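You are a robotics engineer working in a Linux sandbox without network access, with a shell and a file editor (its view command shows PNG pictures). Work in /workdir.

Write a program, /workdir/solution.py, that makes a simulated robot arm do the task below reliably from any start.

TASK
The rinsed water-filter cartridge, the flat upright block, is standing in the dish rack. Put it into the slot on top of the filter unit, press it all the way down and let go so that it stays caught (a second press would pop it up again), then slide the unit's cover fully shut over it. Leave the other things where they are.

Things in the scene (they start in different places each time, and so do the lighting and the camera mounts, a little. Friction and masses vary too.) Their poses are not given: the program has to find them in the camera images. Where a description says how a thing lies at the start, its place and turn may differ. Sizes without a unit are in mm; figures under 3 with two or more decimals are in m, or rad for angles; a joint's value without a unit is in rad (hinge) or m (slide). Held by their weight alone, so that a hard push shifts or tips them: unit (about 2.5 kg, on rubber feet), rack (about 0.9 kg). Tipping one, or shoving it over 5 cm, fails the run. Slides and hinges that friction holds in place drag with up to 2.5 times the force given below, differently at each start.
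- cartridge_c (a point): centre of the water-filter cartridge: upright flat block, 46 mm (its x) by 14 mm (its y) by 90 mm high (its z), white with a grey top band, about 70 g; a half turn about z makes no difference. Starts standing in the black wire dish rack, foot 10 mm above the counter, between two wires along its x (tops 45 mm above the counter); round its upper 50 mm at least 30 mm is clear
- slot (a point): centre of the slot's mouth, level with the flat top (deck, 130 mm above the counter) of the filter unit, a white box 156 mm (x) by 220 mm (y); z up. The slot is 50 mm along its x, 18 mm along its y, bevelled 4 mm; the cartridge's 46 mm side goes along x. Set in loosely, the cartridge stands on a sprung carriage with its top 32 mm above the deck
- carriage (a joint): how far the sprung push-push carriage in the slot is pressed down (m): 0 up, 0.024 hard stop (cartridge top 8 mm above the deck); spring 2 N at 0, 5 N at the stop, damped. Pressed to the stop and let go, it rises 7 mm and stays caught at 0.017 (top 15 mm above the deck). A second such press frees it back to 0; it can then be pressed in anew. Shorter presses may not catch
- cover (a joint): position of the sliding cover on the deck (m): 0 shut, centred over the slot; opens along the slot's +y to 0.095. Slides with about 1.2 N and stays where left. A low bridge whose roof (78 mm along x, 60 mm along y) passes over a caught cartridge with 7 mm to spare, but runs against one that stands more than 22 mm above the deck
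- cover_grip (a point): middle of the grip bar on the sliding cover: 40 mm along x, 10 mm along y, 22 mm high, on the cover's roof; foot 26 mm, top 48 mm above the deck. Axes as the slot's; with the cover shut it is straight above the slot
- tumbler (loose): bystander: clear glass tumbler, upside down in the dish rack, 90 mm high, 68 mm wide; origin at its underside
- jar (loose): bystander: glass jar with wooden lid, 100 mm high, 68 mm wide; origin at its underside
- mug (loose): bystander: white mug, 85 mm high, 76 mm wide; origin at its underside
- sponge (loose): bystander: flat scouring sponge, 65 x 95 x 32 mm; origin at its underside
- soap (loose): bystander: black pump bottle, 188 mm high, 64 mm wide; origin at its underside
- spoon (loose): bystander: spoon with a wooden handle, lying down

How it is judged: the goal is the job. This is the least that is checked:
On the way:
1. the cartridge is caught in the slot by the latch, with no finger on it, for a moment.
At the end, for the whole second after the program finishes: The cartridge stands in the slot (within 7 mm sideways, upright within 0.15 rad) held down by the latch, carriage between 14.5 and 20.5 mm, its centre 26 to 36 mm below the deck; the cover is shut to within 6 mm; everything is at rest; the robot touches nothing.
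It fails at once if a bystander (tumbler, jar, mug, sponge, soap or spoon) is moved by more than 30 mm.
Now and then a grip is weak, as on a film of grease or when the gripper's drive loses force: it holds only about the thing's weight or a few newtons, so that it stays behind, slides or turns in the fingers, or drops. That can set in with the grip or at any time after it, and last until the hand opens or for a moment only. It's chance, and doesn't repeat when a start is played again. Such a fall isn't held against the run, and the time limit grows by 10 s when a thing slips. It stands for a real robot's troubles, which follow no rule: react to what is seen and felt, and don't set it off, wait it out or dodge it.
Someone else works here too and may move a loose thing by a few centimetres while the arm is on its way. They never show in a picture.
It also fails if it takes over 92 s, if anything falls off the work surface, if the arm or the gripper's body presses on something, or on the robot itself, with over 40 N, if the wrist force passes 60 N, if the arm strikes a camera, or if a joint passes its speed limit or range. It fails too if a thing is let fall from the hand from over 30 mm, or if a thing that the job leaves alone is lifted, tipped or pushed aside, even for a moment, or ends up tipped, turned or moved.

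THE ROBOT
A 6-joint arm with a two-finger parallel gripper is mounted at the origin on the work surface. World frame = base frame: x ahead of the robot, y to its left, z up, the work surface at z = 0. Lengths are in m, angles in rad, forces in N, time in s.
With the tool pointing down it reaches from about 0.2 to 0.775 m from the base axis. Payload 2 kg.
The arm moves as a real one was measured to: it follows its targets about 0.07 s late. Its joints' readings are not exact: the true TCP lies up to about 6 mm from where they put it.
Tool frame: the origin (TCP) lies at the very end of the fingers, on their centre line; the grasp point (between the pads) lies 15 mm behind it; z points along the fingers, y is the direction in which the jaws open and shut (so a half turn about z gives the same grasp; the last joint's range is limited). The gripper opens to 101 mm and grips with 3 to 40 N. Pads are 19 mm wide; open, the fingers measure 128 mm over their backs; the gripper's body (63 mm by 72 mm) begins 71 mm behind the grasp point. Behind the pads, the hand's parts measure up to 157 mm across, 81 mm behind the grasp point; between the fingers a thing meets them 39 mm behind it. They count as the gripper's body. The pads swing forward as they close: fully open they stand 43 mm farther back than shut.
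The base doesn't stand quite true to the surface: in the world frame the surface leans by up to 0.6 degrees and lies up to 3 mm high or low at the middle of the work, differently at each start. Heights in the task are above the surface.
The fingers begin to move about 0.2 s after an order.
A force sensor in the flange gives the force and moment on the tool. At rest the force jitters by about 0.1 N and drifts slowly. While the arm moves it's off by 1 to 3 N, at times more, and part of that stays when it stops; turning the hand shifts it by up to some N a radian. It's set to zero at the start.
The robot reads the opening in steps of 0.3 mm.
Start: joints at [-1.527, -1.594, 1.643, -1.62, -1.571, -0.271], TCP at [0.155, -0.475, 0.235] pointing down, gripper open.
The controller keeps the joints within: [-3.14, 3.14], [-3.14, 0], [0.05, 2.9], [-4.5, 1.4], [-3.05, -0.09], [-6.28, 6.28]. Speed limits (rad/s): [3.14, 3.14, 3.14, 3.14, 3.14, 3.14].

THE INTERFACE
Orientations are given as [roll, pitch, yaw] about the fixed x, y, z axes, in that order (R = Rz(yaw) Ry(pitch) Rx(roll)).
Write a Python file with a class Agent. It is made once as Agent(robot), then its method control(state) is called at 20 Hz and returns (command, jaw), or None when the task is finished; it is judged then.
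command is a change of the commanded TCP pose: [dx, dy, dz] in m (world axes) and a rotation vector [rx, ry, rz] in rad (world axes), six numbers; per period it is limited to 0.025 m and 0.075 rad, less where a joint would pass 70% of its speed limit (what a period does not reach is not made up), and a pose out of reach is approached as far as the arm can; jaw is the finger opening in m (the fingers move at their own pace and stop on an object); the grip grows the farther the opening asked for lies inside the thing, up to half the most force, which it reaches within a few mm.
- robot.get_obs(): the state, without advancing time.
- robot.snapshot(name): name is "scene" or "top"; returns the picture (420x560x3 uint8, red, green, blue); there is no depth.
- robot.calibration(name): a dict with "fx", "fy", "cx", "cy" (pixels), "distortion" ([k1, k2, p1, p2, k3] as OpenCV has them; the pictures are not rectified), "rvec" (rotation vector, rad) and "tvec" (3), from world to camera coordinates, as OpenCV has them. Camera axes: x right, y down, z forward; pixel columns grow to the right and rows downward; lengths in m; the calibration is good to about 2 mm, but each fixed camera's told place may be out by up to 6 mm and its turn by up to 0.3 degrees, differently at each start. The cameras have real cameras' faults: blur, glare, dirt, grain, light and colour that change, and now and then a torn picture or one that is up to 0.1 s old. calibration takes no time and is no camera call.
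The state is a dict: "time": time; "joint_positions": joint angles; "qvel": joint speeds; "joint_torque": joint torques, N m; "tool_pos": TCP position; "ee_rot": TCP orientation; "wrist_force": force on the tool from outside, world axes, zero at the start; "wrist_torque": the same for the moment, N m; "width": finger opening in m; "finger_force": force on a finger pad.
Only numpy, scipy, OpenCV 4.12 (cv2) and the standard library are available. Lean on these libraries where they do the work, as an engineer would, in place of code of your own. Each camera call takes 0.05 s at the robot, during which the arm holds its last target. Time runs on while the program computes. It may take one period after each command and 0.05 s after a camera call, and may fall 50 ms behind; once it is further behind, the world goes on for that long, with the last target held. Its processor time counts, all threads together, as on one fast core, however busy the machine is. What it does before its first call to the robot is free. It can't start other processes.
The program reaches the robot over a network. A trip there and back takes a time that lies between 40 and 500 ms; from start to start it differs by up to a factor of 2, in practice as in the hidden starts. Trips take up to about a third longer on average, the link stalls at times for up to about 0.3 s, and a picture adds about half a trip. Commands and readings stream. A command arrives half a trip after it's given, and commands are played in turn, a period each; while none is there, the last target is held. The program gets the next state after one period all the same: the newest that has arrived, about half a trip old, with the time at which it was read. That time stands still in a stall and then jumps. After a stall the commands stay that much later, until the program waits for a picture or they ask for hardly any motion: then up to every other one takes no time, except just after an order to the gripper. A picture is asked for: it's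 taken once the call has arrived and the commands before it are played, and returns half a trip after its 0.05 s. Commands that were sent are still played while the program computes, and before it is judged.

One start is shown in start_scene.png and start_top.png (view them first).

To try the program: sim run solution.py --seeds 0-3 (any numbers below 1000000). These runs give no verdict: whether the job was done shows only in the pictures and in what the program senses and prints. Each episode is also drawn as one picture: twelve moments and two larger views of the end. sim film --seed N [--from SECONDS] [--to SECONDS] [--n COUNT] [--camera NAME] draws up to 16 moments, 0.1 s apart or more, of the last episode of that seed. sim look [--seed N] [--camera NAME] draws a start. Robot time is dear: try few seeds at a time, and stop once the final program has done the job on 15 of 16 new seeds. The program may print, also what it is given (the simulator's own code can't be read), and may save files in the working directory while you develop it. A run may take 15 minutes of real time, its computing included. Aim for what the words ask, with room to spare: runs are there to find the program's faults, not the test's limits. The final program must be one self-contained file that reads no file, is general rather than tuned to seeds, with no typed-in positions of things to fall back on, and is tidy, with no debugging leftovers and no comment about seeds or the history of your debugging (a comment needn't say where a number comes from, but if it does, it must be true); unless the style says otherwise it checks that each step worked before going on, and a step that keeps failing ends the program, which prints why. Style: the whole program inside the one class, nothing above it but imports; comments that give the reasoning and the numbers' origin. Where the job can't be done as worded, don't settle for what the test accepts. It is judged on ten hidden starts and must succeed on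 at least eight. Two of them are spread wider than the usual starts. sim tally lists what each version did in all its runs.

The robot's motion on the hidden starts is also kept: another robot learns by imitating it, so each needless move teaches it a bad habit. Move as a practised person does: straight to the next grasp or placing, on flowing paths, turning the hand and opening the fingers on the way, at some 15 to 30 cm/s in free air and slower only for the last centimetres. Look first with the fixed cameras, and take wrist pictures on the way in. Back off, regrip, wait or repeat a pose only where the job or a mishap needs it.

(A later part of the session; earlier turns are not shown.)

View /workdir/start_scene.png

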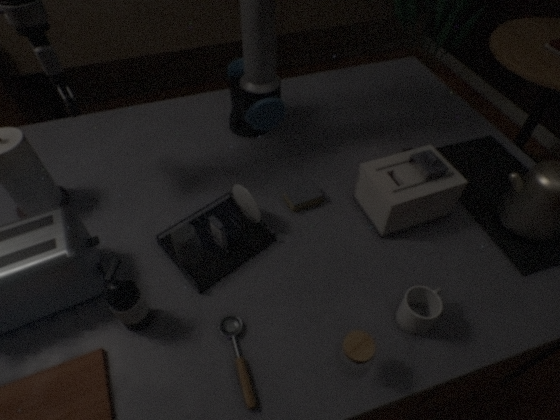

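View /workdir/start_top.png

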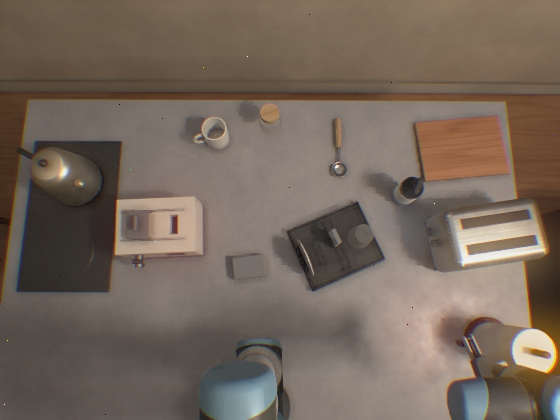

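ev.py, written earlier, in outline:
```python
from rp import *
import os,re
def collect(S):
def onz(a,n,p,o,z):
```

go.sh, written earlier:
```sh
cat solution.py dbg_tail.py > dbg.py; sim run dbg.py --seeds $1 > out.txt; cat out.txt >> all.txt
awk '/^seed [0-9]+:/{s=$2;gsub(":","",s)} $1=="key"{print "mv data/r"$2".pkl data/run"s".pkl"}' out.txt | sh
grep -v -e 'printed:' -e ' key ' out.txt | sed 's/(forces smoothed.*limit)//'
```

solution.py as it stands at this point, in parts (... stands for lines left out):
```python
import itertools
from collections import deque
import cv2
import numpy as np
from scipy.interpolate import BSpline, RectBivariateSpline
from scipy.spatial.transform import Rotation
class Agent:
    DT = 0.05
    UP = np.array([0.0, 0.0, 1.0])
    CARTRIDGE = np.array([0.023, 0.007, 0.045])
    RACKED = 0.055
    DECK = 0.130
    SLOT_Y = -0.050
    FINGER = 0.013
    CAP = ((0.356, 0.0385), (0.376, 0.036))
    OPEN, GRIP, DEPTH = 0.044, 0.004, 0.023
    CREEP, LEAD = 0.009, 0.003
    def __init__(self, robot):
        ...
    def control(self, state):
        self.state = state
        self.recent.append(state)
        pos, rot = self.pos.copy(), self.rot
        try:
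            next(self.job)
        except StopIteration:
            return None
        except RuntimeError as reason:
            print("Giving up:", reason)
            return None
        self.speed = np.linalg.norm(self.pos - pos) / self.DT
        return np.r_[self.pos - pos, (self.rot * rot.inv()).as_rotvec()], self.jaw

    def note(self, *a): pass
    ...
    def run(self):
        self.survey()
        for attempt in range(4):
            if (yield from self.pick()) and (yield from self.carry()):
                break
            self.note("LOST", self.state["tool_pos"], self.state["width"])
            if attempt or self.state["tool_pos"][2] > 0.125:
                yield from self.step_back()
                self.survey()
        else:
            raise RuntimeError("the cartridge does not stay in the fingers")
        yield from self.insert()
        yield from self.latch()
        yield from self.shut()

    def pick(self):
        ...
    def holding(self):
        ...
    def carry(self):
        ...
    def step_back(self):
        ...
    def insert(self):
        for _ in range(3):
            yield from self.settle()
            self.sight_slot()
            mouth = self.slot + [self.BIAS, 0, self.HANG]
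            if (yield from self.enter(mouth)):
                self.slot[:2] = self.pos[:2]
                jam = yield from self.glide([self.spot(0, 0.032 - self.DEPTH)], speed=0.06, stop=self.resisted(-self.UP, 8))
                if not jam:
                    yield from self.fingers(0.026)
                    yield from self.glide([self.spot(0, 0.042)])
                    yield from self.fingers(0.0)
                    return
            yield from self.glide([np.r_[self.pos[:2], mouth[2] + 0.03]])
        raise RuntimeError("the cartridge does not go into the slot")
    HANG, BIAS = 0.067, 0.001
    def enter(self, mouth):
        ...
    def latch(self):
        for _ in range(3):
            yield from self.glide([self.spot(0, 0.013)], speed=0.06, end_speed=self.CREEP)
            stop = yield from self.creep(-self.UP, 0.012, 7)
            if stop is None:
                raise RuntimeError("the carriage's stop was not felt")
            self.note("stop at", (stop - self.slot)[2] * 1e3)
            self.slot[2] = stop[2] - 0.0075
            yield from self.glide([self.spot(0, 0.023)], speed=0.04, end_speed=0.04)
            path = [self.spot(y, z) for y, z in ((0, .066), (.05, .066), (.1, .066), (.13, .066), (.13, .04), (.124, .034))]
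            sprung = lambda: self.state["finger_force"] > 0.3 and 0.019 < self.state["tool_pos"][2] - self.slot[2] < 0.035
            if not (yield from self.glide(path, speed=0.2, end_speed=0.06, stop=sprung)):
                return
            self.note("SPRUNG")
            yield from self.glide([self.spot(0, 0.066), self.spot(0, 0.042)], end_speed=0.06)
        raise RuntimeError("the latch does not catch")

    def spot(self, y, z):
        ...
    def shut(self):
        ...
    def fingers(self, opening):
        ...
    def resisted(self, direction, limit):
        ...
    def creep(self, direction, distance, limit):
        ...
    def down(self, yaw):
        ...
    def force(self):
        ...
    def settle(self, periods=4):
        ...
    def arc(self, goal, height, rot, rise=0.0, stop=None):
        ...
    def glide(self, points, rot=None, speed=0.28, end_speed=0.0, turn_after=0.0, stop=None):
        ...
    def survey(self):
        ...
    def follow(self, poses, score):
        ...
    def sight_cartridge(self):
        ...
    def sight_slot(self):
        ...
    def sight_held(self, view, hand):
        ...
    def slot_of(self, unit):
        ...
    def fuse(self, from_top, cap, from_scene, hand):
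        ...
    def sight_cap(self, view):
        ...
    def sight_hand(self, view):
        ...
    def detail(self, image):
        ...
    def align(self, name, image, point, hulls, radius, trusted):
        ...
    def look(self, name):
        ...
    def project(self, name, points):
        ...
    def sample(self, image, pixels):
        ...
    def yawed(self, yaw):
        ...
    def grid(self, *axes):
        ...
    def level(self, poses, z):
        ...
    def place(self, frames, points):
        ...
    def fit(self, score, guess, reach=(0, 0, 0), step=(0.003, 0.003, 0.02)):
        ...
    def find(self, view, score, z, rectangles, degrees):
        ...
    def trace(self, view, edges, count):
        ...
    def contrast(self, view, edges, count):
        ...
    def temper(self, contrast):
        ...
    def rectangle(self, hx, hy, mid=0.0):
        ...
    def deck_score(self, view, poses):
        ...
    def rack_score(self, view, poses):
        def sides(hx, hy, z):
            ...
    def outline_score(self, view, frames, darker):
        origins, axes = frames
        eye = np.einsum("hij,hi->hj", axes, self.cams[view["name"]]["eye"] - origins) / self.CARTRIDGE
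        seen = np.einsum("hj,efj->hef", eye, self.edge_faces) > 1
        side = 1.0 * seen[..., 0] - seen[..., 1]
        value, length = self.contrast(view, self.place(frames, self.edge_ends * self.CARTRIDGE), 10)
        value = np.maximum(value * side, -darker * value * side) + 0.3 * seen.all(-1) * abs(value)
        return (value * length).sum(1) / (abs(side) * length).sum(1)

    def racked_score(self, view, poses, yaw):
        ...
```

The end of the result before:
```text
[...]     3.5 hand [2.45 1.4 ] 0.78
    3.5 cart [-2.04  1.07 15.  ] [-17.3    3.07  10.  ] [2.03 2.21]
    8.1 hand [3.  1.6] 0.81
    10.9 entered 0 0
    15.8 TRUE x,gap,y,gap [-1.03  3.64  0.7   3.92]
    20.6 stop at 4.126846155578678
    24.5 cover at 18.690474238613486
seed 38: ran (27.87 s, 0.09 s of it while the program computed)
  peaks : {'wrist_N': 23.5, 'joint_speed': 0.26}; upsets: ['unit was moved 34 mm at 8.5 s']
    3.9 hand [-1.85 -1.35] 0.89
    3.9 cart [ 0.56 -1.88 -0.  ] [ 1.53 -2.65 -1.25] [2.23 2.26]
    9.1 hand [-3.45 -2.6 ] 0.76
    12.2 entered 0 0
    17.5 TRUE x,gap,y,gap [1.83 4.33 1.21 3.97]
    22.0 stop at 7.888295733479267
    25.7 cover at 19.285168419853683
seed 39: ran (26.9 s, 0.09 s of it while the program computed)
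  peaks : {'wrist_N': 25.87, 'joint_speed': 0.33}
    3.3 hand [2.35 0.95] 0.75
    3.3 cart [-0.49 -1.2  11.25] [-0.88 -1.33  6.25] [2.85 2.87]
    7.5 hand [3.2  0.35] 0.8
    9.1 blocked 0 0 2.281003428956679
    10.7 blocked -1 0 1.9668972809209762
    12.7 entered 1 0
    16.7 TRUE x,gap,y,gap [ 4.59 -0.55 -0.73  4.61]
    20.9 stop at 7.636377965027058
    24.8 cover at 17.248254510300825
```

```bash
cd /workdir; cp data/run*.pkl keep/; cat > ev2.py <<'E'
from ev import *
TR.update({15:(-2.49,-.1),17:(1.59,1.43),20:(.68,1.72),21:(2.62,-1.2),22:(1.01,1.85),24:(np.nan,.43),25:(-1.55,1.88),27:(-2.6,-.63),30:(-.98,0),31:(1.3,-.55),32:(-1.81,1.66),34:(.83,2.2),35:(-.22,1),36:(1.27,1.41),37:(-1.03,.7),38:(1.83,1.21),39:(2.3,-.73)})
D=[]
for s in TR:
    a=mk(s);X=[];f=a.fuse;a.fuse=lambda *x:(X.append(x+(a.pos.copy(),a.state['joint_positions'])),f(*x))[1]
    a.survey();a.sight_cartridge();a.sight_slot();L=a.robot.d['log']
    g=[x[1] for x in L if x[0].startswith('pick')][-1];m=[x[1] for x in L if x[0] in('insert/enter','insert/enter/enter/creep')][0]
    z=[x[3]['tool_pos'][2] for x in L if x[0] in('press/creep','latch/creep')]
    D.append(dict(s=s,a=a,X=X,g=g,T=m+a.axes@[*np.nan_to_num(TR[s]),0]/1e3,z=z[-1]-.0083 if z else np.nan,K=a.yawed(a.rack['top'][2])))
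def show(n,E):
    E=np.array(E)*1e3;m=np.nanmean(E,0);print(n,m,np.nanstd(E,0),(abs(E-m)[:,:2].max(1)>2.1).sum());return E
for P in((3,2,1.2,0),(2,2,1.2,-.003),(1.5,2,1.2,-.003),(3,2,1.2,-.003),(3,3,1.2,-.003),(2,3,1.2,-.003),(2,5,1.2,-.003),(2,1.5,1.2,-.003)):
    E=[]
    for d in D:
        a=d['a'];c=fuse(a,d['X'][0],*P);s=fuse(a,d['X'][1],*P)
        e=(d['T']-s)@a.axes;e[0]-=(d['g']-c)@d['K'][:,0];e[2]=d['z']-s[2];E.append(e)
    E=show(P,E)
    if P[3]==0:print(np.c_[list(TR),E,[d['T'][:2] for d in D],[d['a'].unit['top'][2] for d in D]])
def sk(v):return np.cross(np.eye(3),v).T   # d(w x v)/dw
def axes(q):
    T=np.diag([-1.,-1,1,1]);O=[]
    for th,d,aa,al in zip(q,[.1625,0,0,.1333,.0997,.333],[0,-.425,-.3922,0,0,0],[np.pi/2,0,0,np.pi/2,-np.pi/2,0]):
        O.append((T[:3,2],T[:3,3]));c,s,ca,sa=np.cos(th),np.sin(th),np.cos(al),np.sin(al);T=T@[[c,-s*ca,s*sa,aa*c],[s,c*ca,-c*sa,aa*s],[0,sa,ca,d],[0,0,0,1]]
    return O
def J(q,p):return np.array([np.cross(w,p-o) for w,o in axes(q)[:5]]).T
def bundle(d,sj=.003,sr=.002,sf=.002,ncap=1,nh=.5,nc=1.2,nu=.5,z0=-.003):
    a=d['a'];N=26;sig=np.r_[[.003]*3,[sr]*3,sf,[.003]*3,[sr]*3,sf,[sj]*5,.002,.005,.005,[1]*4];R=[np.diag(1/sig)];b=[np.zeros(N)];out=[]
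    def obs(n,p,M,off,s):
        c=a.cams[n];r=p-c['eye'];A=(np.eye(3)-np.outer(r,r)/(r@r))/s*1e3;M=M.copy();k=0 if n=='top' else 7
        M[:,k:k+3]=np.eye(3);M[:,k+3:k+6]=sk(r);M[:,k+6]=r-c['R'][2]*(r@c['R'][2]);R.append(A@M);b.append(A@off)
    for i,(pt,cap,ps,hand,pos,q) in enumerate(d['X']):
        p=pt+[0,0,z0];M=np.zeros((3,N));M[0,22+2*i]=M[1,23+2*i]=1;M[2,19:22]=[1,p[0]-.5,p[1]]
        obs('top',p,M,pt-p,(nc,nu)[i]);obs('scene',p,M,ps-p,(nc,nu)[i])
        for n,h,o,s in(('top',.366,cap,ncap),('scene',.12,hand,nh)):
            H=np.zeros((3,N));H[:,14:19]=J(q,pos+[0,0,h]);obs(n,pos+[0,0,h],H,o,s)
        M[:,14:19]=-J(q,p-[0,0,(.045,0)[i]]);out.append((p,M))
    x=np.linalg.lstsq(np.vstack(R),np.concatenate(b),rcond=None)[0];c,s=[p+M@x for p,M in out]
    e=(d['T']-s)@a.axes;e[0]-=(d['g']-c)@d['K'][:,0];e[2]=d['z']-s[2];return e
for k in({},dict(sj=.0015),dict(sj=.006),dict(ncap=2),dict(nc=2),dict(nc=.7),dict(nh=1),dict(z0=0),dict(sf=.0001)):show(k,[bundle(d,**k) for d in D])
E
python3 ev2.py
```

```text
(3, 2, 1.2, 0) [ 1.34  0.51 -1.18] [1.52 0.78 1.19] 5
[[ 4.    3.74  0.03  1.23  0.5  -0.3  -0.23]
 [ 5.   -0.69 -0.56 -2.03  0.48  0.23 -0.32]
 [ 6.    1.37  0.42 -0.03  0.46 -0.2  -0.11]
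 [ 7.    2.24  0.2  -1.01  0.58  0.22  0.23]
 [ 8.    1.72  0.53 -0.33  0.57 -0.25 -0.09]
 [ 9.    2.54  0.18   nan  0.65  0.18  0.29]
 [10.    0.81  0.54 -0.34  0.62 -0.32  0.23]
 [11.    2.02  0.76 -1.72  0.44 -0.32 -0.26]
 [12.    0.01 -0.64 -1.86  0.44  0.12 -0.27]
 [13.    3.09  0.09 -1.68  0.62 -0.3   0.26]
 [15.   -1.5   0.01 -2.59  0.6  -0.19 -0.11]
 [17.    2.59  1.35 -0.76  0.51 -0.18  0.08]
 [20.    1.62  1.39 -1.43  0.48  0.2   0.34]
 [21.    3.58 -0.93  0.74  0.56 -0.26 -0.27]
 [22.    1.98  1.62 -3.55  0.58  0.24  0.23]
 [24.    0.96  0.71 -2.29  0.37  0.19 -0.29]
 [25.   -0.57  1.68 -1.51  0.42 -0.23  0.21]
 [27.   -1.62 -0.42 -0.02  0.41  0.19 -0.21]
 [30.   -0.02  0.27 -1.23  0.53 -0.31 -0.27]
 [31.    2.27 -0.32 -1.14  0.59  0.03 -0.23]
 [32.   -0.82  1.54 -1.32  0.45  0.09  0.12]
 [34.    1.79  1.92 -2.33  0.47 -0.27  0.28]
 [35.    0.74  0.72 -0.72  0.45  0.21  0.28]
 [36.    2.24  1.15  0.03  0.54 -0.25  0.26]
 [37.   -0.08  1.   -4.02  0.44  0.14 -0.3 ]
 [38.    2.83  1.21 -0.29  0.51 -0.39 -0.  ]
 [39.    3.28 -0.55 -0.41  0.48  0.2  -0.19]]
(2, 2, 1.2, -0.003) [ 1.42  0.33 -0.06] [1.37 0.86 1.4 ] 3
(1.5, 2, 1.2, -0.003) [ 1.46  0.32 -0.12] [1.33 0.91 1.61] 3
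(3, 2, 1.2, -0.003) [1.34 0.35 0.05] [1.47 0.81 1.21] 5
(3, 3, 1.2, -0.003) [ 1.44  0.35 -0.04] [1.33 0.86 1.33] 3
(2, 3, 1.2, -0.003) [ 1.53  0.33 -0.13] [1.29 0.96 1.61] 3
(2, 5, 1.2, -0.003) [ 1.68  0.32 -0.19] [1.36 1.16 1.87] 5
(2, 1.5, 1.2, -0.003) [ 1.35  0.33 -0.  ] [1.5  0.88 1.31] 5
{} [ 1.36 -0.08  0.63] [1.22 0.89 1.13] 1
{'sj': 0.0015} [1.51 0.14 0.1 ] [1.2  0.89 1.05] 1
{'sj': 0.006} [ 1.34 -0.26  1.18] [1.4  1.11 1.27] 6
{'ncap': 2} [ 1.44 -0.12  0.74] [1.21 1.   1.14] 2
{'nc': 2} [ 1.36 -0.08  0.6 ] [1.21 0.88 1.13] 1
{'nc': 0.7} [ 1.36 -0.08  0.67] [1.23 0.92 1.15] 2
{'nh': 1} [ 1.36 -0.12  0.6 ] [1.24 0.93 1.13] 1
{'z0': 0} [ 1.32 -0.04 -0.08] [1.27 0.72 1.13] 2
{'sf': 0.0001} [ 1.34 -0.12  0.73] [1.2  0.93 1.14] 2
```

```bash
cd /workdir; cp solution.py dev_old.py; cat > solution.py <<'E'
import itertools
from collections import deque

import cv2
import numpy as np
from scipy.interpolate import BSpline, RectBivariateSpline
from scipy.spatial.transform import Rotation


class Agent:
    """Takes the cartridge from the rack, latches it in the filter unit and shuts the cover.

    The slot leaves 2 mm all round and, as touching it showed, its bevel does not steer a held
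    cartridge. Cameras and arm are each out by more than that. So above the cartridge and above
    the slot both cameras also measure the hand, and the target is taken relative to it, which
    cancels most of those errors. The rest is done by feel.

    The job is a generator: it sets self.pos, self.rot and self.jaw and yields once a period.
    Poses of things on the counter are (x, y, yaw), kept per camera as that camera sees them.
    """

    DT = 0.05
    UP = np.array([0.0, 0.0, 1.0])

    # From the task's description.
    CARTRIDGE = np.array([0.023, 0.007, 0.045])  # half sizes
    RACKED = 0.055                               # height of its centre in the rack
    DECK = 0.130
    LOOSE, PRESSED = 0.032, 0.008                # its top above the deck: set in, at the stop
    SHUT = 0.018                                 # TCP to slot, cover shut: half the bar + a finger
    PUSH = 0.034                                 # fingertips above the deck; the bar spans 26-48 mm

    SLOT_Y = -0.050                              # slot from the deck's centre, measured in pictures

    OPEN = 0.038                                 # 12 mm spare a side, yet within the clear 30 mm
    GRIP = 0.004                                 # far enough inside the cartridge for the full grip
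    DEPTH = 0.023                                # leaves the fingertips 9 mm above the deck, set in
    HANG = 0.090 - DEPTH                         # the held cartridge's foot below the TCP

    def __init__(self, robot):
        self.robot = robot
        self.cams = {}
        for name in ("top", "scene"):
            cam = dict(robot.calibration(name))
            cam["R"] = Rotation.from_rotvec(np.array(cam["rvec"])).as_matrix()
            cam["eye"] = -cam["R"].T @ cam["tvec"]
            self.cams[name] = cam

        # A cube's twelve edges, and the normals of the faces on either side of each.
        ends, faces = [], []
        for shift, i, j in itertools.product(range(3), (-1, 1), (-1, 1)):
            a, b, c = np.roll(np.eye(3), shift, 0)
            ends.append([i * b + j * c - i * j * a, i * b + j * c + i * j * a])
            faces.append([i * b, j * c])
        self.edge_ends, self.edge_faces = np.array(ends), np.array(faces)

        self.state = robot.get_obs()
        self.recent = deque(maxlen=4)
        self.pos = np.array(self.state["tool_pos"], float)
        self.rot = Rotation.from_euler("xyz", self.state["ee_rot"])
        self.jaw = self.state["width"]
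        self.velocity = np.zeros(3)
        self.unit = self.rack = self.cartridge = None  # as the cameras see them
        self.slot = self.axes = None                   # in the arm's own readings
        self.job = self.run()

    def control(self, state):
        self.state = state
        self.recent.append(state["wrist_force"])
        pos, rot = self.pos, self.rot
        try:
            next(self.job)
        except StopIteration:
            return None
        except RuntimeError as reason:
            print("Giving up:", reason)
            return None
        self.velocity = (self.pos - pos) / self.DT
        return np.r_[self.pos - pos, (self.rot * rot.inv()).as_rotvec()], self.jaw

    # ------------------------------------------------------------------ the job

    def run(self):
        self.survey()
        for attempt in range(4):
            if (yield from self.pick()) and (yield from self.carry()):
                break
            print("The cartridge is not in the fingers.")
            # Lost this low, it never left its wires and is simply taken again.
            if attempt or self.state["tool_pos"][2] > 0.125:
                yield from self.step_back()
                self.survey()
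        else:
            raise RuntimeError("the cartridge does not stay in the fingers")
        yield from self.insert()
        yield from self.latch()
        yield from self.shut()
        print("Done: the cartridge is caught and the cover is at its stop.")

    def pick(self):
        """Grips the cartridge's top across its thickness, which squares it to the hand."""
        self.jaw = self.OPEN
        hover = np.r_[self.cartridge[:2], self.RACKED + self.CARTRIDGE[2] + 0.04]
        if np.linalg.norm((hover - self.pos)[:2]) < 0.05:
            yield from self.glide([hover])
        else:  # 5 cm above the tallest thing, the soap bottle
            yield from self.arc(hover, 0.24, self.down(self.rack["top"][2]))
        yield from self.settle()
        yield from self.fingers(self.OPEN)
        grasp = self.sight_cartridge() + (self.CARTRIDGE[2] - self.DEPTH) * self.UP
        path = [grasp + 0.05 * self.UP, grasp + 0.035 * self.UP, grasp]
        if (yield from self.glide(path, self.down(self.rack["top"][2]), 0.12, stop=self.resisted(-self.UP, 6))):
            return False
        yield from self.fingers(self.GRIP)
        return self.holding()

    def holding(self):
        return 0.010 < self.state["width"] < 0.019

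    def carry(self):
        """Up out of the wires and over to the slot, with room for a cartridge that has slid down."""
        slot, axes = self.slot_of(self.unit["top"])
        over_cover = (self.pos - slot) @ axes[:, 1] > 0
        height = self.DECK + self.HANG + (0.085 if over_cover else 0.055)
        lost = yield from self.arc(slot + (self.HANG + 0.03) * self.UP, height, self.down(self.unit["top"][2]),
                                   rise=0.09, stop=lambda: not self.holding())
        return not lost

    def step_back(self):
        """Draws the arm in, out of the top camera's view of the work."""
        self.jaw = self.OPEN
        goal = np.array([0.26, 0.5 * self.pos[1], 0.25])
        yield from self.arc(goal, goal[2], None, rise=max(0.001, 0.2 - self.pos[2]))
        yield from self.settle()

    def insert(self):
        """Sets the cartridge on the carriage; ends with the fingers shut just above it."""
        proof = 0.007  # this far below the expected mouth without a touch, the foot is in
        for _ in range(3):
            yield from self.settle()
            self.sight_slot()
            # Feeling for the slot's ends showed that the held cartridge needs 1.4 mm more, on average.
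            mouth = self.slot + self.axes @ [0.0014, 0, self.HANG]
            if not self.holding() and not (yield from self.regrip(mouth)):
                break  # it may have dropped into the slot; the press will tell
            if (yield from self.enter(mouth, proof)):
                self.slot[:2] = self.pos[:2]
                jammed = self.resisted(-self.UP, 8)
                stopped = yield from self.glide([self.spot(0, self.LOOSE - self.DEPTH)], speed=0.06,
                                                stop=lambda: jammed() or not self.holding())
                if not (stopped and self.holding()):
                    break
                print("The cartridge jammed; it may have slid up in the fingers.")
                proof = min(0.05, mouth[2] - self.pos[2] + 0.004)
            yield from self.glide([np.r_[self.pos[:2], mouth[2] + 0.03]])
        else:
            raise RuntimeError("the cartridge does not go into the slot")
        yield from self.fingers(max(self.jaw, 0.026))
        yield from self.glide([self.spot(0, self.LOOSE + 0.01)], speed=0.15)
        yield from self.fingers(0.0)

    def regrip(self, mouth):
        """A cartridge that slid out over the slot may be standing on its rim: feels for it there."""
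        print("The cartridge slipped out over the slot.")
        yield from self.fingers(self.OPEN)
        yield from self.glide([mouth], speed=0.05, stop=self.resisted(-self.UP, 4))
        yield from self.fingers(self.GRIP)
        return self.holding()

    def enter(self, mouth, proof):
        """Feels the foot into the slot. On the rim it tries the neighbouring places, 3 mm apart as
        the play is 4 mm, and lengthwise first, as the cameras are least sure of that direction."""
        yield from self.glide([mouth + 0.02 * self.UP, mouth + 0.006 * self.UP],
                              self.down(self.unit["top"][2]), 0.08, 0.012)
        inside = mouth[2] - proof
        places = sorted(itertools.product(range(-3, 4), (0, 1, -1)), key=lambda s: np.hypot(s[0], 1.5 * s[1]))
        for dx, dy in places[:15]:
            if dx or dy:
                place = mouth + self.axes @ [0.003 * dx, 0.003 * dy, 0]
                yield from self.glide([np.r_[place[:2], self.pos[2]]], speed=0.03)
                yield from self.settle()
            touch = yield from self.creep(-self.UP, self.pos[2] - inside, 0.012, 1.5)
            if touch is None:
                return True
            print("The cartridge met the rim.")
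            inside = min(inside, self.pos[2] - 0.003)  # a weak grip lets the rim push it up
            yield from self.glide([np.r_[self.pos[:2], touch[2] + 0.0025]], speed=0.05)
            if not (dx or dy) and self.follow(self.unit, self.deck_score, self.look("scene")):
                break
        return False

    def latch(self):
        """Presses the cartridge to the stop with the shut fingers and goes on to behind the cover."""
        def sprung():  # a caught cartridge stays at 15 mm; a free one follows the fingers up
            return self.state["finger_force"] > 0.3 and 0.019 < self.state["tool_pos"][2] - self.slot[2] < 0.035

        for _ in range(3):
            yield from self.glide([self.spot(0, self.PRESSED + 0.005)], speed=0.06, end_speed=0.008)
            stop = yield from self.creep(-self.UP, 0.0095, 0.008, 6)  # the spring gives 5 N at most
            if stop is None:
                trouble = "no cartridge is felt in the slot"
                yield from self.glide([self.spot(0, 0.08)])
                yield from self.settle()
                self.sight_slot()
            else:
                trouble = "the latch does not catch"
                self.slot[2] = stop[2] - self.PRESSED
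                yield from self.glide([self.spot(0, 0.024)], speed=0.04, end_speed=0.04)
                if not (yield from self.go_behind_cover(sprung)):
                    return
            print("Pressing failed:", trouble)
            yield from self.glide([self.spot(0, 0.066), self.spot(0, self.LOOSE + 0.01)], end_speed=0.06)
        raise RuntimeError(trouble)

    def go_behind_cover(self, stop=None):
        """Over the grip bar (48 mm high) and down behind its farthest place (95 mm + SHUT)."""
        path = [np.r_[self.pos[:2], self.slot[2] + 0.066], self.spot(0.05, 0.066), self.spot(0.1, 0.066),
                self.spot(0.13, 0.066), self.spot(0.13, 0.04), self.spot(0.124, self.PUSH)]
        return (yield from self.glide(path, speed=0.2, end_speed=0.06, stop=stop))

    def shut(self):
        """Pushes the bar with the back of a finger until the cover's stop is felt where it belongs."""
        back = self.axes[:, 1]
        for attempt in range(2):
            if attempt:
                yield from self.settle()
                self.sight_slot()
                yield from self.go_behind_cover()
            jammed = yield from self.glide([self.spot(self.SHUT + 0.005, self.PUSH)], speed=0.1, end_speed=0.009,
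                                           stop=self.resisted(-back, 10))
            stop = None if jammed else (yield from self.creep(-back, 0.012, 0.009, 3.5))
            away = self.state["tool_pos"] + 0.012 * back
            yield from self.glide([away - 0.004 * back, away, away + 0.045 * self.UP], speed=0.2)
            if stop is not None and (stop - self.slot) @ back < self.SHUT + 0.004:
                return
        raise RuntimeError("the cover does not reach its stop")

    def spot(self, y, z):
        """A point y from the slot towards the open cover and z above the deck."""
        return self.slot + self.axes @ [0, y, z]

    # ------------------------------------------------------------------ motion

    def down(self, yaw):
        return Rotation.from_euler("xyz", [np.pi, 0, (yaw + np.pi / 2) % np.pi - np.pi / 2])

    def settle(self):
        """0.2 s: the arm follows 0.07 s late and a picture may be 0.1 s old."""
        for _ in range(4):
            yield

    def fingers(self, opening):
        """Orders an opening and waits until it is nearly reached or the fingers meet something."""
        self.jaw = opening
        closing = opening < self.state["width"]
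        for _ in range(24):
            if abs(self.state["width"] - opening) < 0.005 or (closing and self.state["finger_force"] > 8):
                break
            yield

    def resisted(self, direction, limit):
        """A test for force against a move, counted from the present reading as the sensor's zero wanders."""
        rest = np.mean(self.recent, 0)
        return lambda: (rest - self.state["wrist_force"]) @ direction > limit

    def creep(self, direction, distance, speed, limit):
        """Moves slowly until wrist and pads both feel a contact; returns where, or None.

        Contacts measured about 7 N/mm and are reported about 0.3 s late, hence the low speeds. The
        target never leads the reading by more than 0.35 s of travel, so a stalled link adds no force.
        """
        start, pad, blocked = self.pos @ direction, self.state["finger_force"], self.resisted(direction, limit)
        for _ in range(200):
            if blocked() and abs(self.state["finger_force"] - pad) > 0.3:
                break
            reached = max(start, self.state["tool_pos"] @ direction)
            if reached > start + distance:
                return None
            if self.pos @ direction - reached < 0.35 * speed:
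                self.pos = self.pos + direction * speed * self.DT
            yield
        return np.array(self.state["tool_pos"])

    def arc(self, goal, height, rot, rise=0.0, stop=None):
        """One sweep to the goal: straight up by rise, across at the height, and down."""
        a, b = np.r_[self.pos[:2], height], np.r_[goal[:2], height]
        points = [self.pos + rise * self.UP, a] if rise else []
        points += [0.7 * a + 0.3 * b, 0.3 * a + 0.7 * b, b, goal]
        return (yield from self.glide(points, rot, turn_after=0.6 * rise, stop=stop))

    def glide(self, points, rot=None, speed=0.28, end_speed=0.0, turn_after=0.0, stop=None):
        """Follows the spline with these control points, turning on the way. True if stop() ended it."""
        points = np.vstack([self.pos, points])
        k = min(3, len(points) - 1)
        knots = np.r_[[0] * k, np.linspace(0, 1, len(points) - k + 1), [1] * k]
        curve = BSpline(knots, points, k)(np.linspace(0, 1, 200))
        way = np.r_[0, np.cumsum(np.linalg.norm(np.diff(curve, axis=0), axis=1) + 1e-9)]
        entry, accel, turn_rate = max(0.0, self.velocity @ (curve[1] - curve[0]) / way[1]), 0.6, 0.6
        ramps = np.minimum(entry ** 2 + 2 * accel * way, end_speed ** 2 + 2 * accel * (way[-1] - way))
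        pace = np.minimum(np.sqrt(ramps), speed)
        clock = np.r_[0, np.cumsum(2 * np.diff(way) / (pace[1:] + pace[:-1]))]
        start = self.rot
        turn = np.zeros(3) if rot is None else (rot * start.inv()).as_rotvec()
        steps = int(np.ceil(max(clock[-1], np.linalg.norm(turn) / turn_rate) / self.DT))
        for t in np.linspace(0, clock[-1], steps + 1)[1:]:
            if stop and stop():
                return True
            self.pos = np.array([np.interp(t, clock, c) for c in curve.T])
            u = np.interp(np.interp(t, clock, way), [turn_after, way[-1]], [0, 1])
            self.rot = Rotation.from_rotvec(turn * u * u * (3 - 2 * u)) * start
            yield
        return False

    # ------------------------------------------------------------------ where things are

    def survey(self):
        """Finds unit, rack and cartridge from above, then unit and rack near there in the scene picture."""
        # Plans as (centre y, half x, half y, brightness): deck, slot and open cover; the rack's tray.
        deck = [(0, 0.078, 0.110, 1), (self.SLOT_Y, 0.027, 0.011, -0.3), (0.038, 0.039, 0.030, 0.2)]
        tray = [(0, 0.100, 0.120, -1)]
        for _ in range(3):
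            top, scene = self.look("top"), self.look("scene")
            unit, unit_score = self.find(top, self.deck_score, self.DECK, deck, range(-180, 180, 6))
            rack, rack_score = self.find(top, self.rack_score, 0.02, tray, range(-90, 90, 5))
            unit_seen, seen_score = self.fit(lambda c: self.deck_score(scene, c), unit, (0.027, 0.027, 0))
            rack_seen, _ = self.fit(lambda c: self.rack_score(scene, c), rack + unit_seen - unit, (0.009, 0.009, 0))
            self.unit, self.rack = {"top": unit, "scene": unit_seen}, {"top": rack, "scene": rack_seen}
            # The two wires run across the middle of the rack.
            self.cartridge, score = self.fit(lambda c: self.cartridge_score(top, c), rack, (0.066, 0.006, 0))
            worst, what = min((unit_score, "the filter unit"), (seen_score, "the filter unit"),
                              (rack_score, "the rack"), (score, "a cartridge standing in the rack"))
            if worst > 0.9:  # true matches scored 1.3 or more
                return
        raise RuntimeError("cannot see " + what)

    def follow(self, poses, score, view):
        """Looks whether someone has moved a thing, and if so moves its poses along."""
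        near, near_score = self.fit(lambda c: score(view, c), poses["scene"])
        far, far_score = self.fit(lambda c: score(view, c), poses["scene"], (0.06, 0.06, 0.2), (0.005, 0.005, 0.05))
        move = (far if far_score > 1.1 * near_score else near) - poses["scene"]
        moved = far_score > 0.9 and np.linalg.norm(move * [1, 1, 0.1]) > 0.007  # less is the fit's scatter
        if moved:
            for name in poses:
                poses[name] = poses[name] + move
        return moved

    def sight_cartridge(self):
        """The cartridge's centre in the arm's readings, with the hand at rest above it."""
        top, scene = self.look("top"), self.look("scene")
        cap, hand = self.sight_cap(top), self.sight_hand(scene)
        before = self.rack["top"]
        self.follow(self.rack, self.rack_score, scene)
        rack = self.rack["top"]
        self.cartridge = rack + self.yawed(rack[2] - before[2]) @ (self.cartridge - before)
        # Glare on the tray can hide the cartridge from the scene camera, so its fit is tied to the
        # top camera's, shifted by how the two cameras differ on the unit and on the rack.
        expected = self.cartridge + (self.unit["scene"] - self.unit["top"] + self.rack["scene"] - rack) * [0.5, 0.5, 0]

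        def tied(poses):
            return self.cartridge_score(scene, poses) - 0.1 * (((poses - expected)[:, :2] / 0.004) ** 2).sum(1)

        seen, _ = self.fit(tied, expected, (0.006, 0.006, 0))
        return self.fuse(np.r_[self.cartridge[:2], self.RACKED], cap, np.r_[seen[:2], self.RACKED], hand)

    def sight_slot(self):
        """Sets the slot's place in the arm's readings, with the hand at rest above it."""
        top, scene = self.look("top"), self.look("scene")
        cap, hand = self.sight_cap(top), self.sight_hand(scene)
        self.follow(self.unit, self.deck_score, scene)
        from_top, self.axes = self.slot_of(self.unit["top"])
        self.slot = self.fuse(from_top, cap, self.slot_of(self.unit["scene"])[0], hand)

    def slot_of(self, unit):
        axes = self.yawed(unit[2])
        return np.r_[unit[:2], self.DECK] + self.SLOT_Y * axes[:, 1], axes

    def fuse(self, from_top, cap, from_scene, hand):
        """The point nearest both lines of sight, each less the offset at which its camera sees the
        arm, and nearest the known height. The weights and the constant correction were chosen
        against slot positions found by touch."""
        rows, sums = [self.UP[None] / 0.0025], [[(from_top[2] - 0.002) / 0.0025]]
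        for name, point, offset, sigma in (("top", from_top, cap, 0.0025), ("scene", from_scene, hand, 0.0012)):
            if offset is None:
                offset, sigma = 0.0, 0.006
            ray = point - self.cams[name]["eye"]
            across = (np.eye(3) - np.outer(ray, ray) / (ray @ ray)) / sigma
            rows.append(across)
            sums.append(across @ (point - offset))
        point, misfit = np.linalg.lstsq(np.vstack(rows), np.concatenate(sums), rcond=None)[:2]
        if cap is not None and misfit[0] > 25:  # five sigmas apart: the cap is the less certain match
            return self.fuse(from_top, None, from_scene, hand)
        return point + [-0.0025, 0.0004, 0]

    def sight_cap(self, view):
        """From above the arm hides the fingers, but its blue wrist cap lies on the tool's axis.
        The cap's two rims (height behind the TCP, radius) were fitted to pictures."""
        cap = self.pos + self.rot.apply([(r * np.cos(a), r * np.sin(a), -h)
                                         for h, r in ((0.356, 0.0385), (0.376, 0.036))
                                         for a in np.linspace(0, 2 * np.pi, 40)])
        red, green, blue = cv2.split(view["rgb"])
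        return self.align("top", np.log((green + blue + 20) / (2 * red + 20)), cap.mean(0), [(cap, 0)], 34, 1)

    def sight_hand(self, view):
        """The offset at which the scene camera sees the gripper. Also blanks the gripper's edges in
        the view, so that they do not pull at later fits.

        The model was measured in pictures, in mm: outlines (tool y, height behind the TCP) drawn out
        along tool x, each with a shade number for its sides and one for its face, the hindmost first.
        """
        y = 500 * self.state["width"]
        b = 55 - np.sqrt(55 ** 2 - (y + 3) ** 2)  # the pads swing back on 55 mm links
        pad = [(y, b), (y + 13, b), (y + 13, b + 31), (y, b + 31)]
        knuckle = [(y + 2, b + 31), (y + 13, b + 27), (y + 23, b + 45), (y + 22, b + 56), (y + 7, b + 45)]
        link = [(y + 6.5, b + 45), (y + 18.5, b + 45), (11, 92), (3, 92)]
        plate = [(y + 14, b + 48.5), (y + 20, b + 43.5), (y + 28, b + 49.5), (25, 107), (10, 103)]
        palm = [(0, 90), (12, 90), (12, 100), (0, 100)]
        finger = [(0, 0, -8.5, 8.5, pad), (1, 2, -10, -6, plate), (0, 0, -6, 6, palm),
                  (0, 0, -6.5, 6.5, knuckle), (0, 0, -7, 7, link), (1, 2, 6, 10, plate)]
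        trunk = [(3, 4, 14, [(24.5, 96.5), (33.5, 123), (33.5, 137)]),
                 (5, 6, 15, [(33.5, 137), (33.5, 195.5)]),
                 (7, 7, 16.5, [(22.5, 195.5), (22.5, 230)])]
        front, near = np.where(self.rot.inv().apply(self.cams["scene"]["eye"] - self.pos)[:2] > 0, 1, -1)
        parts = [(*part, [(k * u, h) for u, h in outline]) for *part, outline in finger for k in (-near, near)]
        parts += [(side, face, -x, x, [(k * u, h) for u, h in outline for k in (-1, 1)])
                  for side, face, x, outline in trunk]
        hulls = [(self.pos + self.rot.apply([(front * x, u, -h) for u, h in outline for x in xs]) / 1000, shade)
                 for side, face, x0, x1, outline in parts for xs, shade in (((x0, x1), side), ((x1,), face))]
        offset = self.align("scene", view["grey"] ** 2, self.pos - 0.1 * self.rot.apply(self.UP), hulls, 60, 7)

        mask = np.zeros(view["grey"].shape, np.uint8)
        for hull, _ in hulls:
            pixels = self.project("scene", hull if offset is None else hull + offset)
            cv2.fillConvexPoly(mask, cv2.convexHull(pixels.round().astype(np.int32)), 1)
        mask = cv2.dilate(mask, np.ones((5, 5))) > 0
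        view["slope"][mask] = 0
        view["ridge"][mask] = 0
        return offset

    # ------------------------------------------------------------------ matching models to pictures

    def align(self, name, image, point, hulls, radius, judged):
        """Draws the hulls and slides the drawing over the image, each shade taking whatever brightness
        fits best, so lighting does not matter. Only the area of the first `judged` shades counts.
        Returns the best shift as a world offset at the point, or None if nothing matches."""
        reach, size, centre = 14, 2 * radius + 1, self.project(name, point)
        if np.any(centre < radius / 2) or np.any(centre + radius / 2 > image.shape[::-1]):
            return None
        canvas = np.full((4 * size, 4 * size), 255, np.uint8)
        for hull, shade in hulls:
            pixels = (self.project(name, hull) - centre + radius + 0.5) * 4 - 0.5
            cv2.fillConvexPoly(canvas, cv2.convexHull((pixels * 16).round().astype(np.int32)), shade, shift=4)
        layers = [cv2.resize(np.float32(canvas == shade), (size, size), interpolation=cv2.INTER_AREA)
                  for shade in range(hulls[-1][1] + 1)]
        area = cv2.dilate(np.float32(sum(layers[:judged]) > 0.5), np.ones((7, 7)))
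        layers = np.array([area * self.detail(cv2.GaussianBlur(a, (0, 0), 1.3)) for a in layers if a.sum() > 1])
        basis = np.linalg.qr(layers.reshape(len(layers), -1).T)[0].T.reshape(layers.shape)
        patch = self.detail(cv2.getRectSubPix(image, (size + 2 * reach,) * 2, tuple(centre)))
        explained = sum(cv2.matchTemplate(patch, b, cv2.TM_CCORR) ** 2 for b in basis)
        match = np.sqrt(explained / (abs(cv2.matchTemplate(patch ** 2, area, cv2.TM_CCORR)) + 1e-6))
        steps, fine = np.arange(-reach, reach + 1), np.arange(-reach, reach, 0.05)
        _, quality, _, peak = cv2.minMaxLoc(RectBivariateSpline(steps, steps, match)(fine, fine))
        shift, cam = fine[list(peak)], self.cams[name]
        if quality < 0.35 or abs(shift).max() > reach - 1:
            return None
        return (point - cam["eye"]) @ cam["R"][2] * (shift / [cam["fx"], cam["fy"]]) @ cam["R"][:2]

    def find(self, view, score, z, rectangles, degrees):
        """Matches a plan of rectangles to the whole counter, rectified at height z, at every turn.
        Shadows can match a plan too, so the six best are fitted properly and the best of them wins."""
        cell, n = 0.005, 32
        xs, ys = np.arange(0.05, 0.97, cell), np.arange(-0.65, 0.65, cell)
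        pixels = self.project(view["name"], self.grid(xs, ys, [z]).reshape(len(xs), len(ys), 3))
        counter = np.tanh(self.detail(self.sample(view["grey"], pixels)) / 0.06)
        cells = self.grid(*[np.arange(-n, n + 1) * cell] * 2)
        peaks = []
        for yaw in np.radians(degrees):
            x, y = (cells @ self.yawed(yaw)[:2, :2]).T
            plan = np.zeros(len(cells), np.float32)
            for mid, hx, hy, value in rectangles:
                inside = np.minimum(hx - abs(x), hy - abs(y - mid))
                plan += np.clip(inside / cell + 0.5, 0, 1) * (value - plan)
            match = cv2.matchTemplate(counter, self.detail(plan.reshape(2 * n + 1, -1)), cv2.TM_CCORR)
            _, height, _, (col, row) = cv2.minMaxLoc(match)
            peaks.append((height, xs[row + n], ys[col + n], yaw))
        fits = [self.fit(lambda c: score(view, c), np.array(p[1:]), (0.012, 0.012, 0.02)) for p in sorted(peaks)[-6:]]
        return max(fits, key=lambda found: found[1])

    def fit(self, score, guess, reach=(0, 0, 0), step=(0.003, 0.003, 0.02)):
        """The best pose and its score: a grid along the guess's own axes, then ever finer steps uphill."""
        offsets = self.grid(*[s * np.arange(-round(r / s), round(r / s) + 1) for r, s in zip(reach, step)])
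        poses = guess + offsets @ self.yawed(guess[2]).T
        best = poses[score(poses).argmax()]
        around, scale = self.grid(*[(0, -1, 1)] * 3) * step, 0.5
        for _ in range(25):
            poses = best + around * scale
            values = score(poses)
            best = poses[values.argmax()]
            if values.argmax() == 0:
                scale /= 2
                if scale < 1 / 16:
                    break
        return best, values.max()

    def deck_score(self, view, poses):
        """The deck is lighter than what is round it, the slot darker."""
        deck, _ = self.contrast(view, self.place(poses, self.DECK, self.rectangle(0.078, 0.110)), 24)
        slot, _ = self.contrast(view, self.place(poses, self.DECK, self.rectangle(0.027, 0.011, self.SLOT_Y)), 5)
        return deck.mean(1) - 0.2 * slot.mean(1)

    def rack_score(self, view, poses):
        """A dark tray under a dark wire rim, sized from pictures. The middle of the short sides is
        left out, as a white plate leans over one of them."""
        def sides(hx, hy, z):
            a, b = self.rectangle(hx, hy).transpose(1, 0, 2)
            cut = np.array([[0.2], [0.5], [0.2], [0.5]]) * (b - a)
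            return self.place(poses, z, np.r_[np.stack([a, a + cut], 1), np.stack([b - cut, b], 1)])

        tray, _ = self.contrast(view, sides(0.102, 0.122, 0.006), 10)
        rim, _ = self.trace(view, sides(0.097, 0.117, 0.028), 10)
        return self.temper(self.sample(view["ridge"], rim)).mean((1, 2)) - tray.mean(1)

    def cartridge_score(self, view, poses):
        """An upright box, lighter than the tray beside it and in line with the wires."""
        to_eye = self.cams[view["name"]]["eye"] - self.place(poses, self.RACKED, np.zeros(3))
        to_eye = np.einsum("hij,hi->hj", self.yawed(poses[:, 2]), to_eye) / self.CARTRIDGE
        seen = np.einsum("hj,efj->hef", to_eye, self.edge_faces) > 1
        side = 1.0 * seen[..., 0] - seen[..., 1]  # not zero on the outline: the side the box is on
        value, length = self.contrast(view, self.place(poses, self.RACKED, self.edge_ends * self.CARTRIDGE), 10)
        outline = value * side
        if view["name"] == "scene":  # seen from there, a glaring tray can be the lighter of the two
            outline = np.maximum(outline, -0.5 * outline)
        edges = ((outline + 0.3 * seen.all(-1) * abs(value)) * length).sum(1) / (abs(side) * length).sum(1)

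        def brightness(ys, zs):
            points = self.place(poses, self.RACKED, self.grid((-0.7, 0, 0.7), ys, zs) * self.CARTRIDGE)
            return self.sample(view["grey"], self.project(view["name"], points)).mean(1)

        lighter = brightness((-0.5, 0.5), np.linspace(-0.6, 1, 5)) - brightness((-3.5, 3.5), (-0.6, 0, 0.6))
        return edges + lighter - 0.05 * ((poses[:, 2] - self.rack["top"][2]) / 0.03) ** 2

    # ------------------------------------------------------------------ picture and geometry tools

    def look(self, name):
        """A picture with its brightness freed of the exposure, and that brightness's derivatives."""
        rgb = self.robot.snapshot(name).astype(np.float32)
        self.state = self.robot.get_obs()
        rgb = cv2.GaussianBlur(rgb, (0, 0), 0.6 if name == "top" else 0.8)  # the scene camera is grainier
        grey = cv2.transform(rgb, np.ones((1, 3)))
        grey = 2 * np.sqrt(grey / (np.median(grey[::4, ::4]) + 1) + 0.1)
        slope = np.dstack([cv2.Scharr(grey, -1, 1, 0), cv2.Scharr(grey, -1, 0, 1)]) / 32
        return {"name": name, "rgb": rgb, "grey": grey, "slope": slope, "ridge": cv2.Laplacian(grey, -1)}

    def project(self, name, points):
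        """OpenCV's camera model, written out as cv2.projectPoints also builds a Jacobian for every point."""
        cam = self.cams[name]
        q = (points.reshape(-1, 3) @ cam["R"].T + cam["tvec"]).T.astype(np.float32)
        x, y = q[0] / q[2], q[1] / q[2]
        k1, k2, p1, p2, k3 = map(float, cam["distortion"])
        r = x * x + y * y
        radial = 1 + r * (k1 + r * (k2 + r * k3))
        u = cam["fx"] * (x * radial + 2 * p1 * x * y + p2 * (r + 2 * x * x)) + cam["cx"]
        v = cam["fy"] * (y * radial + 2 * p2 * x * y + p1 * (r + 2 * y * y)) + cam["cy"]
        return np.stack([u, v], -1).astype(np.float32).reshape(points.shape[:-1] + (2,))

    def sample(self, image, pixels):
        """Cubic for the few poses of a fine step, linear for the many of a wide search."""
        method = cv2.INTER_CUBIC if len(pixels) < 100 else cv2.INTER_LINEAR
        values = cv2.remap(image, pixels.reshape(len(pixels), -1, 2), None, method)
        return values.reshape(pixels.shape[:-1] + image.shape[2:])

    def trace(self, view, edges, count):
        """Pixels spread along each edge, and the edge as a vector in the picture."""
        ends = self.project(view["name"], edges)
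        run = ends[..., 1:, :] - ends[..., :1, :]
        return ends[..., :1, :] + (np.arange(count, dtype=np.float32)[:, None] + 0.5) / count * run, run

    def contrast(self, view, edges, count):
        """How much lighter it is on each edge's left than on its right, and its length in pixels."""
        pixels, run = self.trace(view, edges, count)
        slope = self.sample(view["slope"], pixels)
        length = np.linalg.norm(run, axis=-1) + 1e-6
        across = (slope[..., 0] * run[..., 1] - slope[..., 1] * run[..., 0]) / length
        return self.temper(across).mean(-1), length[..., 0]

    def temper(self, contrast):
        """Keeps one glaring edge from outweighing several faint ones."""
        return np.arcsinh(contrast / 0.05)

    def detail(self, image):
        return image - cv2.GaussianBlur(image, (0, 0), 2.5)

    def rectangle(self, hx, hy, mid=0.0):
        """Its four edges, anticlockwise from above."""
        corners = np.array([[hx, mid + hy, 0], [-hx, mid + hy, 0], [-hx, mid - hy, 0], [hx, mid - hy, 0]])
        return np.stack([corners, np.roll(corners, -1, 0)], 1)

    def place(self, poses, z, points):
        """A thing's own points in the world, for each of the poses at height z."""
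        origins = np.c_[poses[:, :2], np.full(len(poses), z)]
        placed = points.reshape(-1, 3) @ self.yawed(poses[:, 2]).transpose(0, 2, 1) + origins[:, None]
        return placed.reshape((len(poses),) + points.shape)

    def yawed(self, yaw):
        return Rotation.from_rotvec(np.multiply.outer(yaw, self.UP)).as_matrix()

    def grid(self, *axes):
        return np.stack(np.meshgrid(*axes, indexing="ij"), -1).reshape(-1, len(axes))
E
python3 - <<'E'
d=open('dbg_tail.py').read().split("    def probe")[0]
d+='''    def creep(s,d,L,v,lim):
        r=yield from Base.creep(s,d,L,v,lim)
        s.note('creep',lim,None if r is None else (r-s.slot)@s.axes*1e3);return r
'''
open('tail0.py','w').write(d)
open('inj.py','w').write('''
B2=Agent
class Agent(B2):
    n=0;done=0
    def control(s,st):
        o=B2.control(s,st)
        if o is None:return o
        t=s.tag;k=sum(x[0]==t for x in s.log)
        if not s.done and {0:t.startswith('carry'),1:t.startswith('carry') and k>22,2:t=='insert/settle',3:t=='insert/glide',4:0}[MODE]: s.done=1;s.n=(9,4,3,4,0)[MODE]
        if s.n>0:s.n-=1;return o[0],.016
        return o
    def latch(s):
        if MODE==4:
            yield from s.glide([s.spot(0,.013)],speed=.06);yield from s.creep(-s.UP,.01,.008,6);yield from s.glide([s.spot(0,.042)],speed=.05);yield from s.settle()
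        yield from B2.latch(s)
''')
E
for m in 0 1 2 3 4; do (cat tail0.py inj.py; echo MODE=$m) > dbg_tail.py; echo MODE $m; sh go.sh 4$m; done; cp tail0.py dbg_tail.py
```

```text
MODE 0
seed 40: ran (32.02 s, 0.48 s of it while the program computed)
  peaks : {'wrist_N': 32.75, 'joint_speed': 0.23}
    The cartridge is not in the fingers.
    19.1 creep 1.5 [ 1.47  0.01 65.43]
    The cartridge met the rim.
    21.2 creep 1.5 None
    25.8 creep 6 [0.13 0.05 7.91]
    29.6 creep 3.5 [ 0.06 17.26 34.24]
    Done: the cartridge is caught and the cover is at its stop.
seed 40 drawn, picture: /workdir/pics/film_124_40.png
1 run
MODE 1
seed 41: ran (13.47 s, 0.61 s of it while the program computed)
  peaks : {'wrist_N': 3.18, 'joint_speed': 0.25}
    The cartridge is not in the fingers.
    Giving up: cannot see a cartridge standing in the rack
seed 41 drawn, picture: /workdir/pics/film_125_41.png
1 run
MODE 2
seed 42: ran (21.59 s, 0.24 s of it while the program computed)
  peaks : {'wrist_N': 23.94, 'joint_speed': 0.26}
    The cartridge slipped out over the slot.
    15.7 creep 6 [ 0.2 -0.5  8.4]
    19.5 creep 3.5 [ 0.01 17.86 33.61]
    Done: the cartridge is caught and the cover is at its stop.
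seed 42 drawn, picture: /workdir/pics/film_126_42.png
1 run
MODE 3
seed 43: ran (20.38 s, 0.27 s of it while the program computed)
  peaks : {'wrist_N': 26.53, 'joint_speed': 0.24}
    10.7 creep 1.5 None
    14.4 creep 6 [ 0.39 -0.33  8.55]
    18.3 creep 3.5 [-0.03 17.54 34.03]
    Done: the cartridge is caught and the cover is at its stop.
seed 43 drawn, picture: /workdir/pics/film_127_43.png
1 run
MODE 4
seed 44: ran (28.4 s, 0.32 s of it while the program computed)
  peaks : {'wrist_N': 21.11, 'joint_speed': 0.24}
    12.4 creep 1.5 None
    16.9 creep 6 [ 0.17 -0.16  7.41]
    19.8 creep 6 [ 0.23 -0.21  7.38]
    22.6 creep 3.5 [ 0.34 43.75 34.18]
    Giving up: the cover does not reach its stop
seed 44 drawn, picture: /workdir/pics/film_128_44.png
1 run
```

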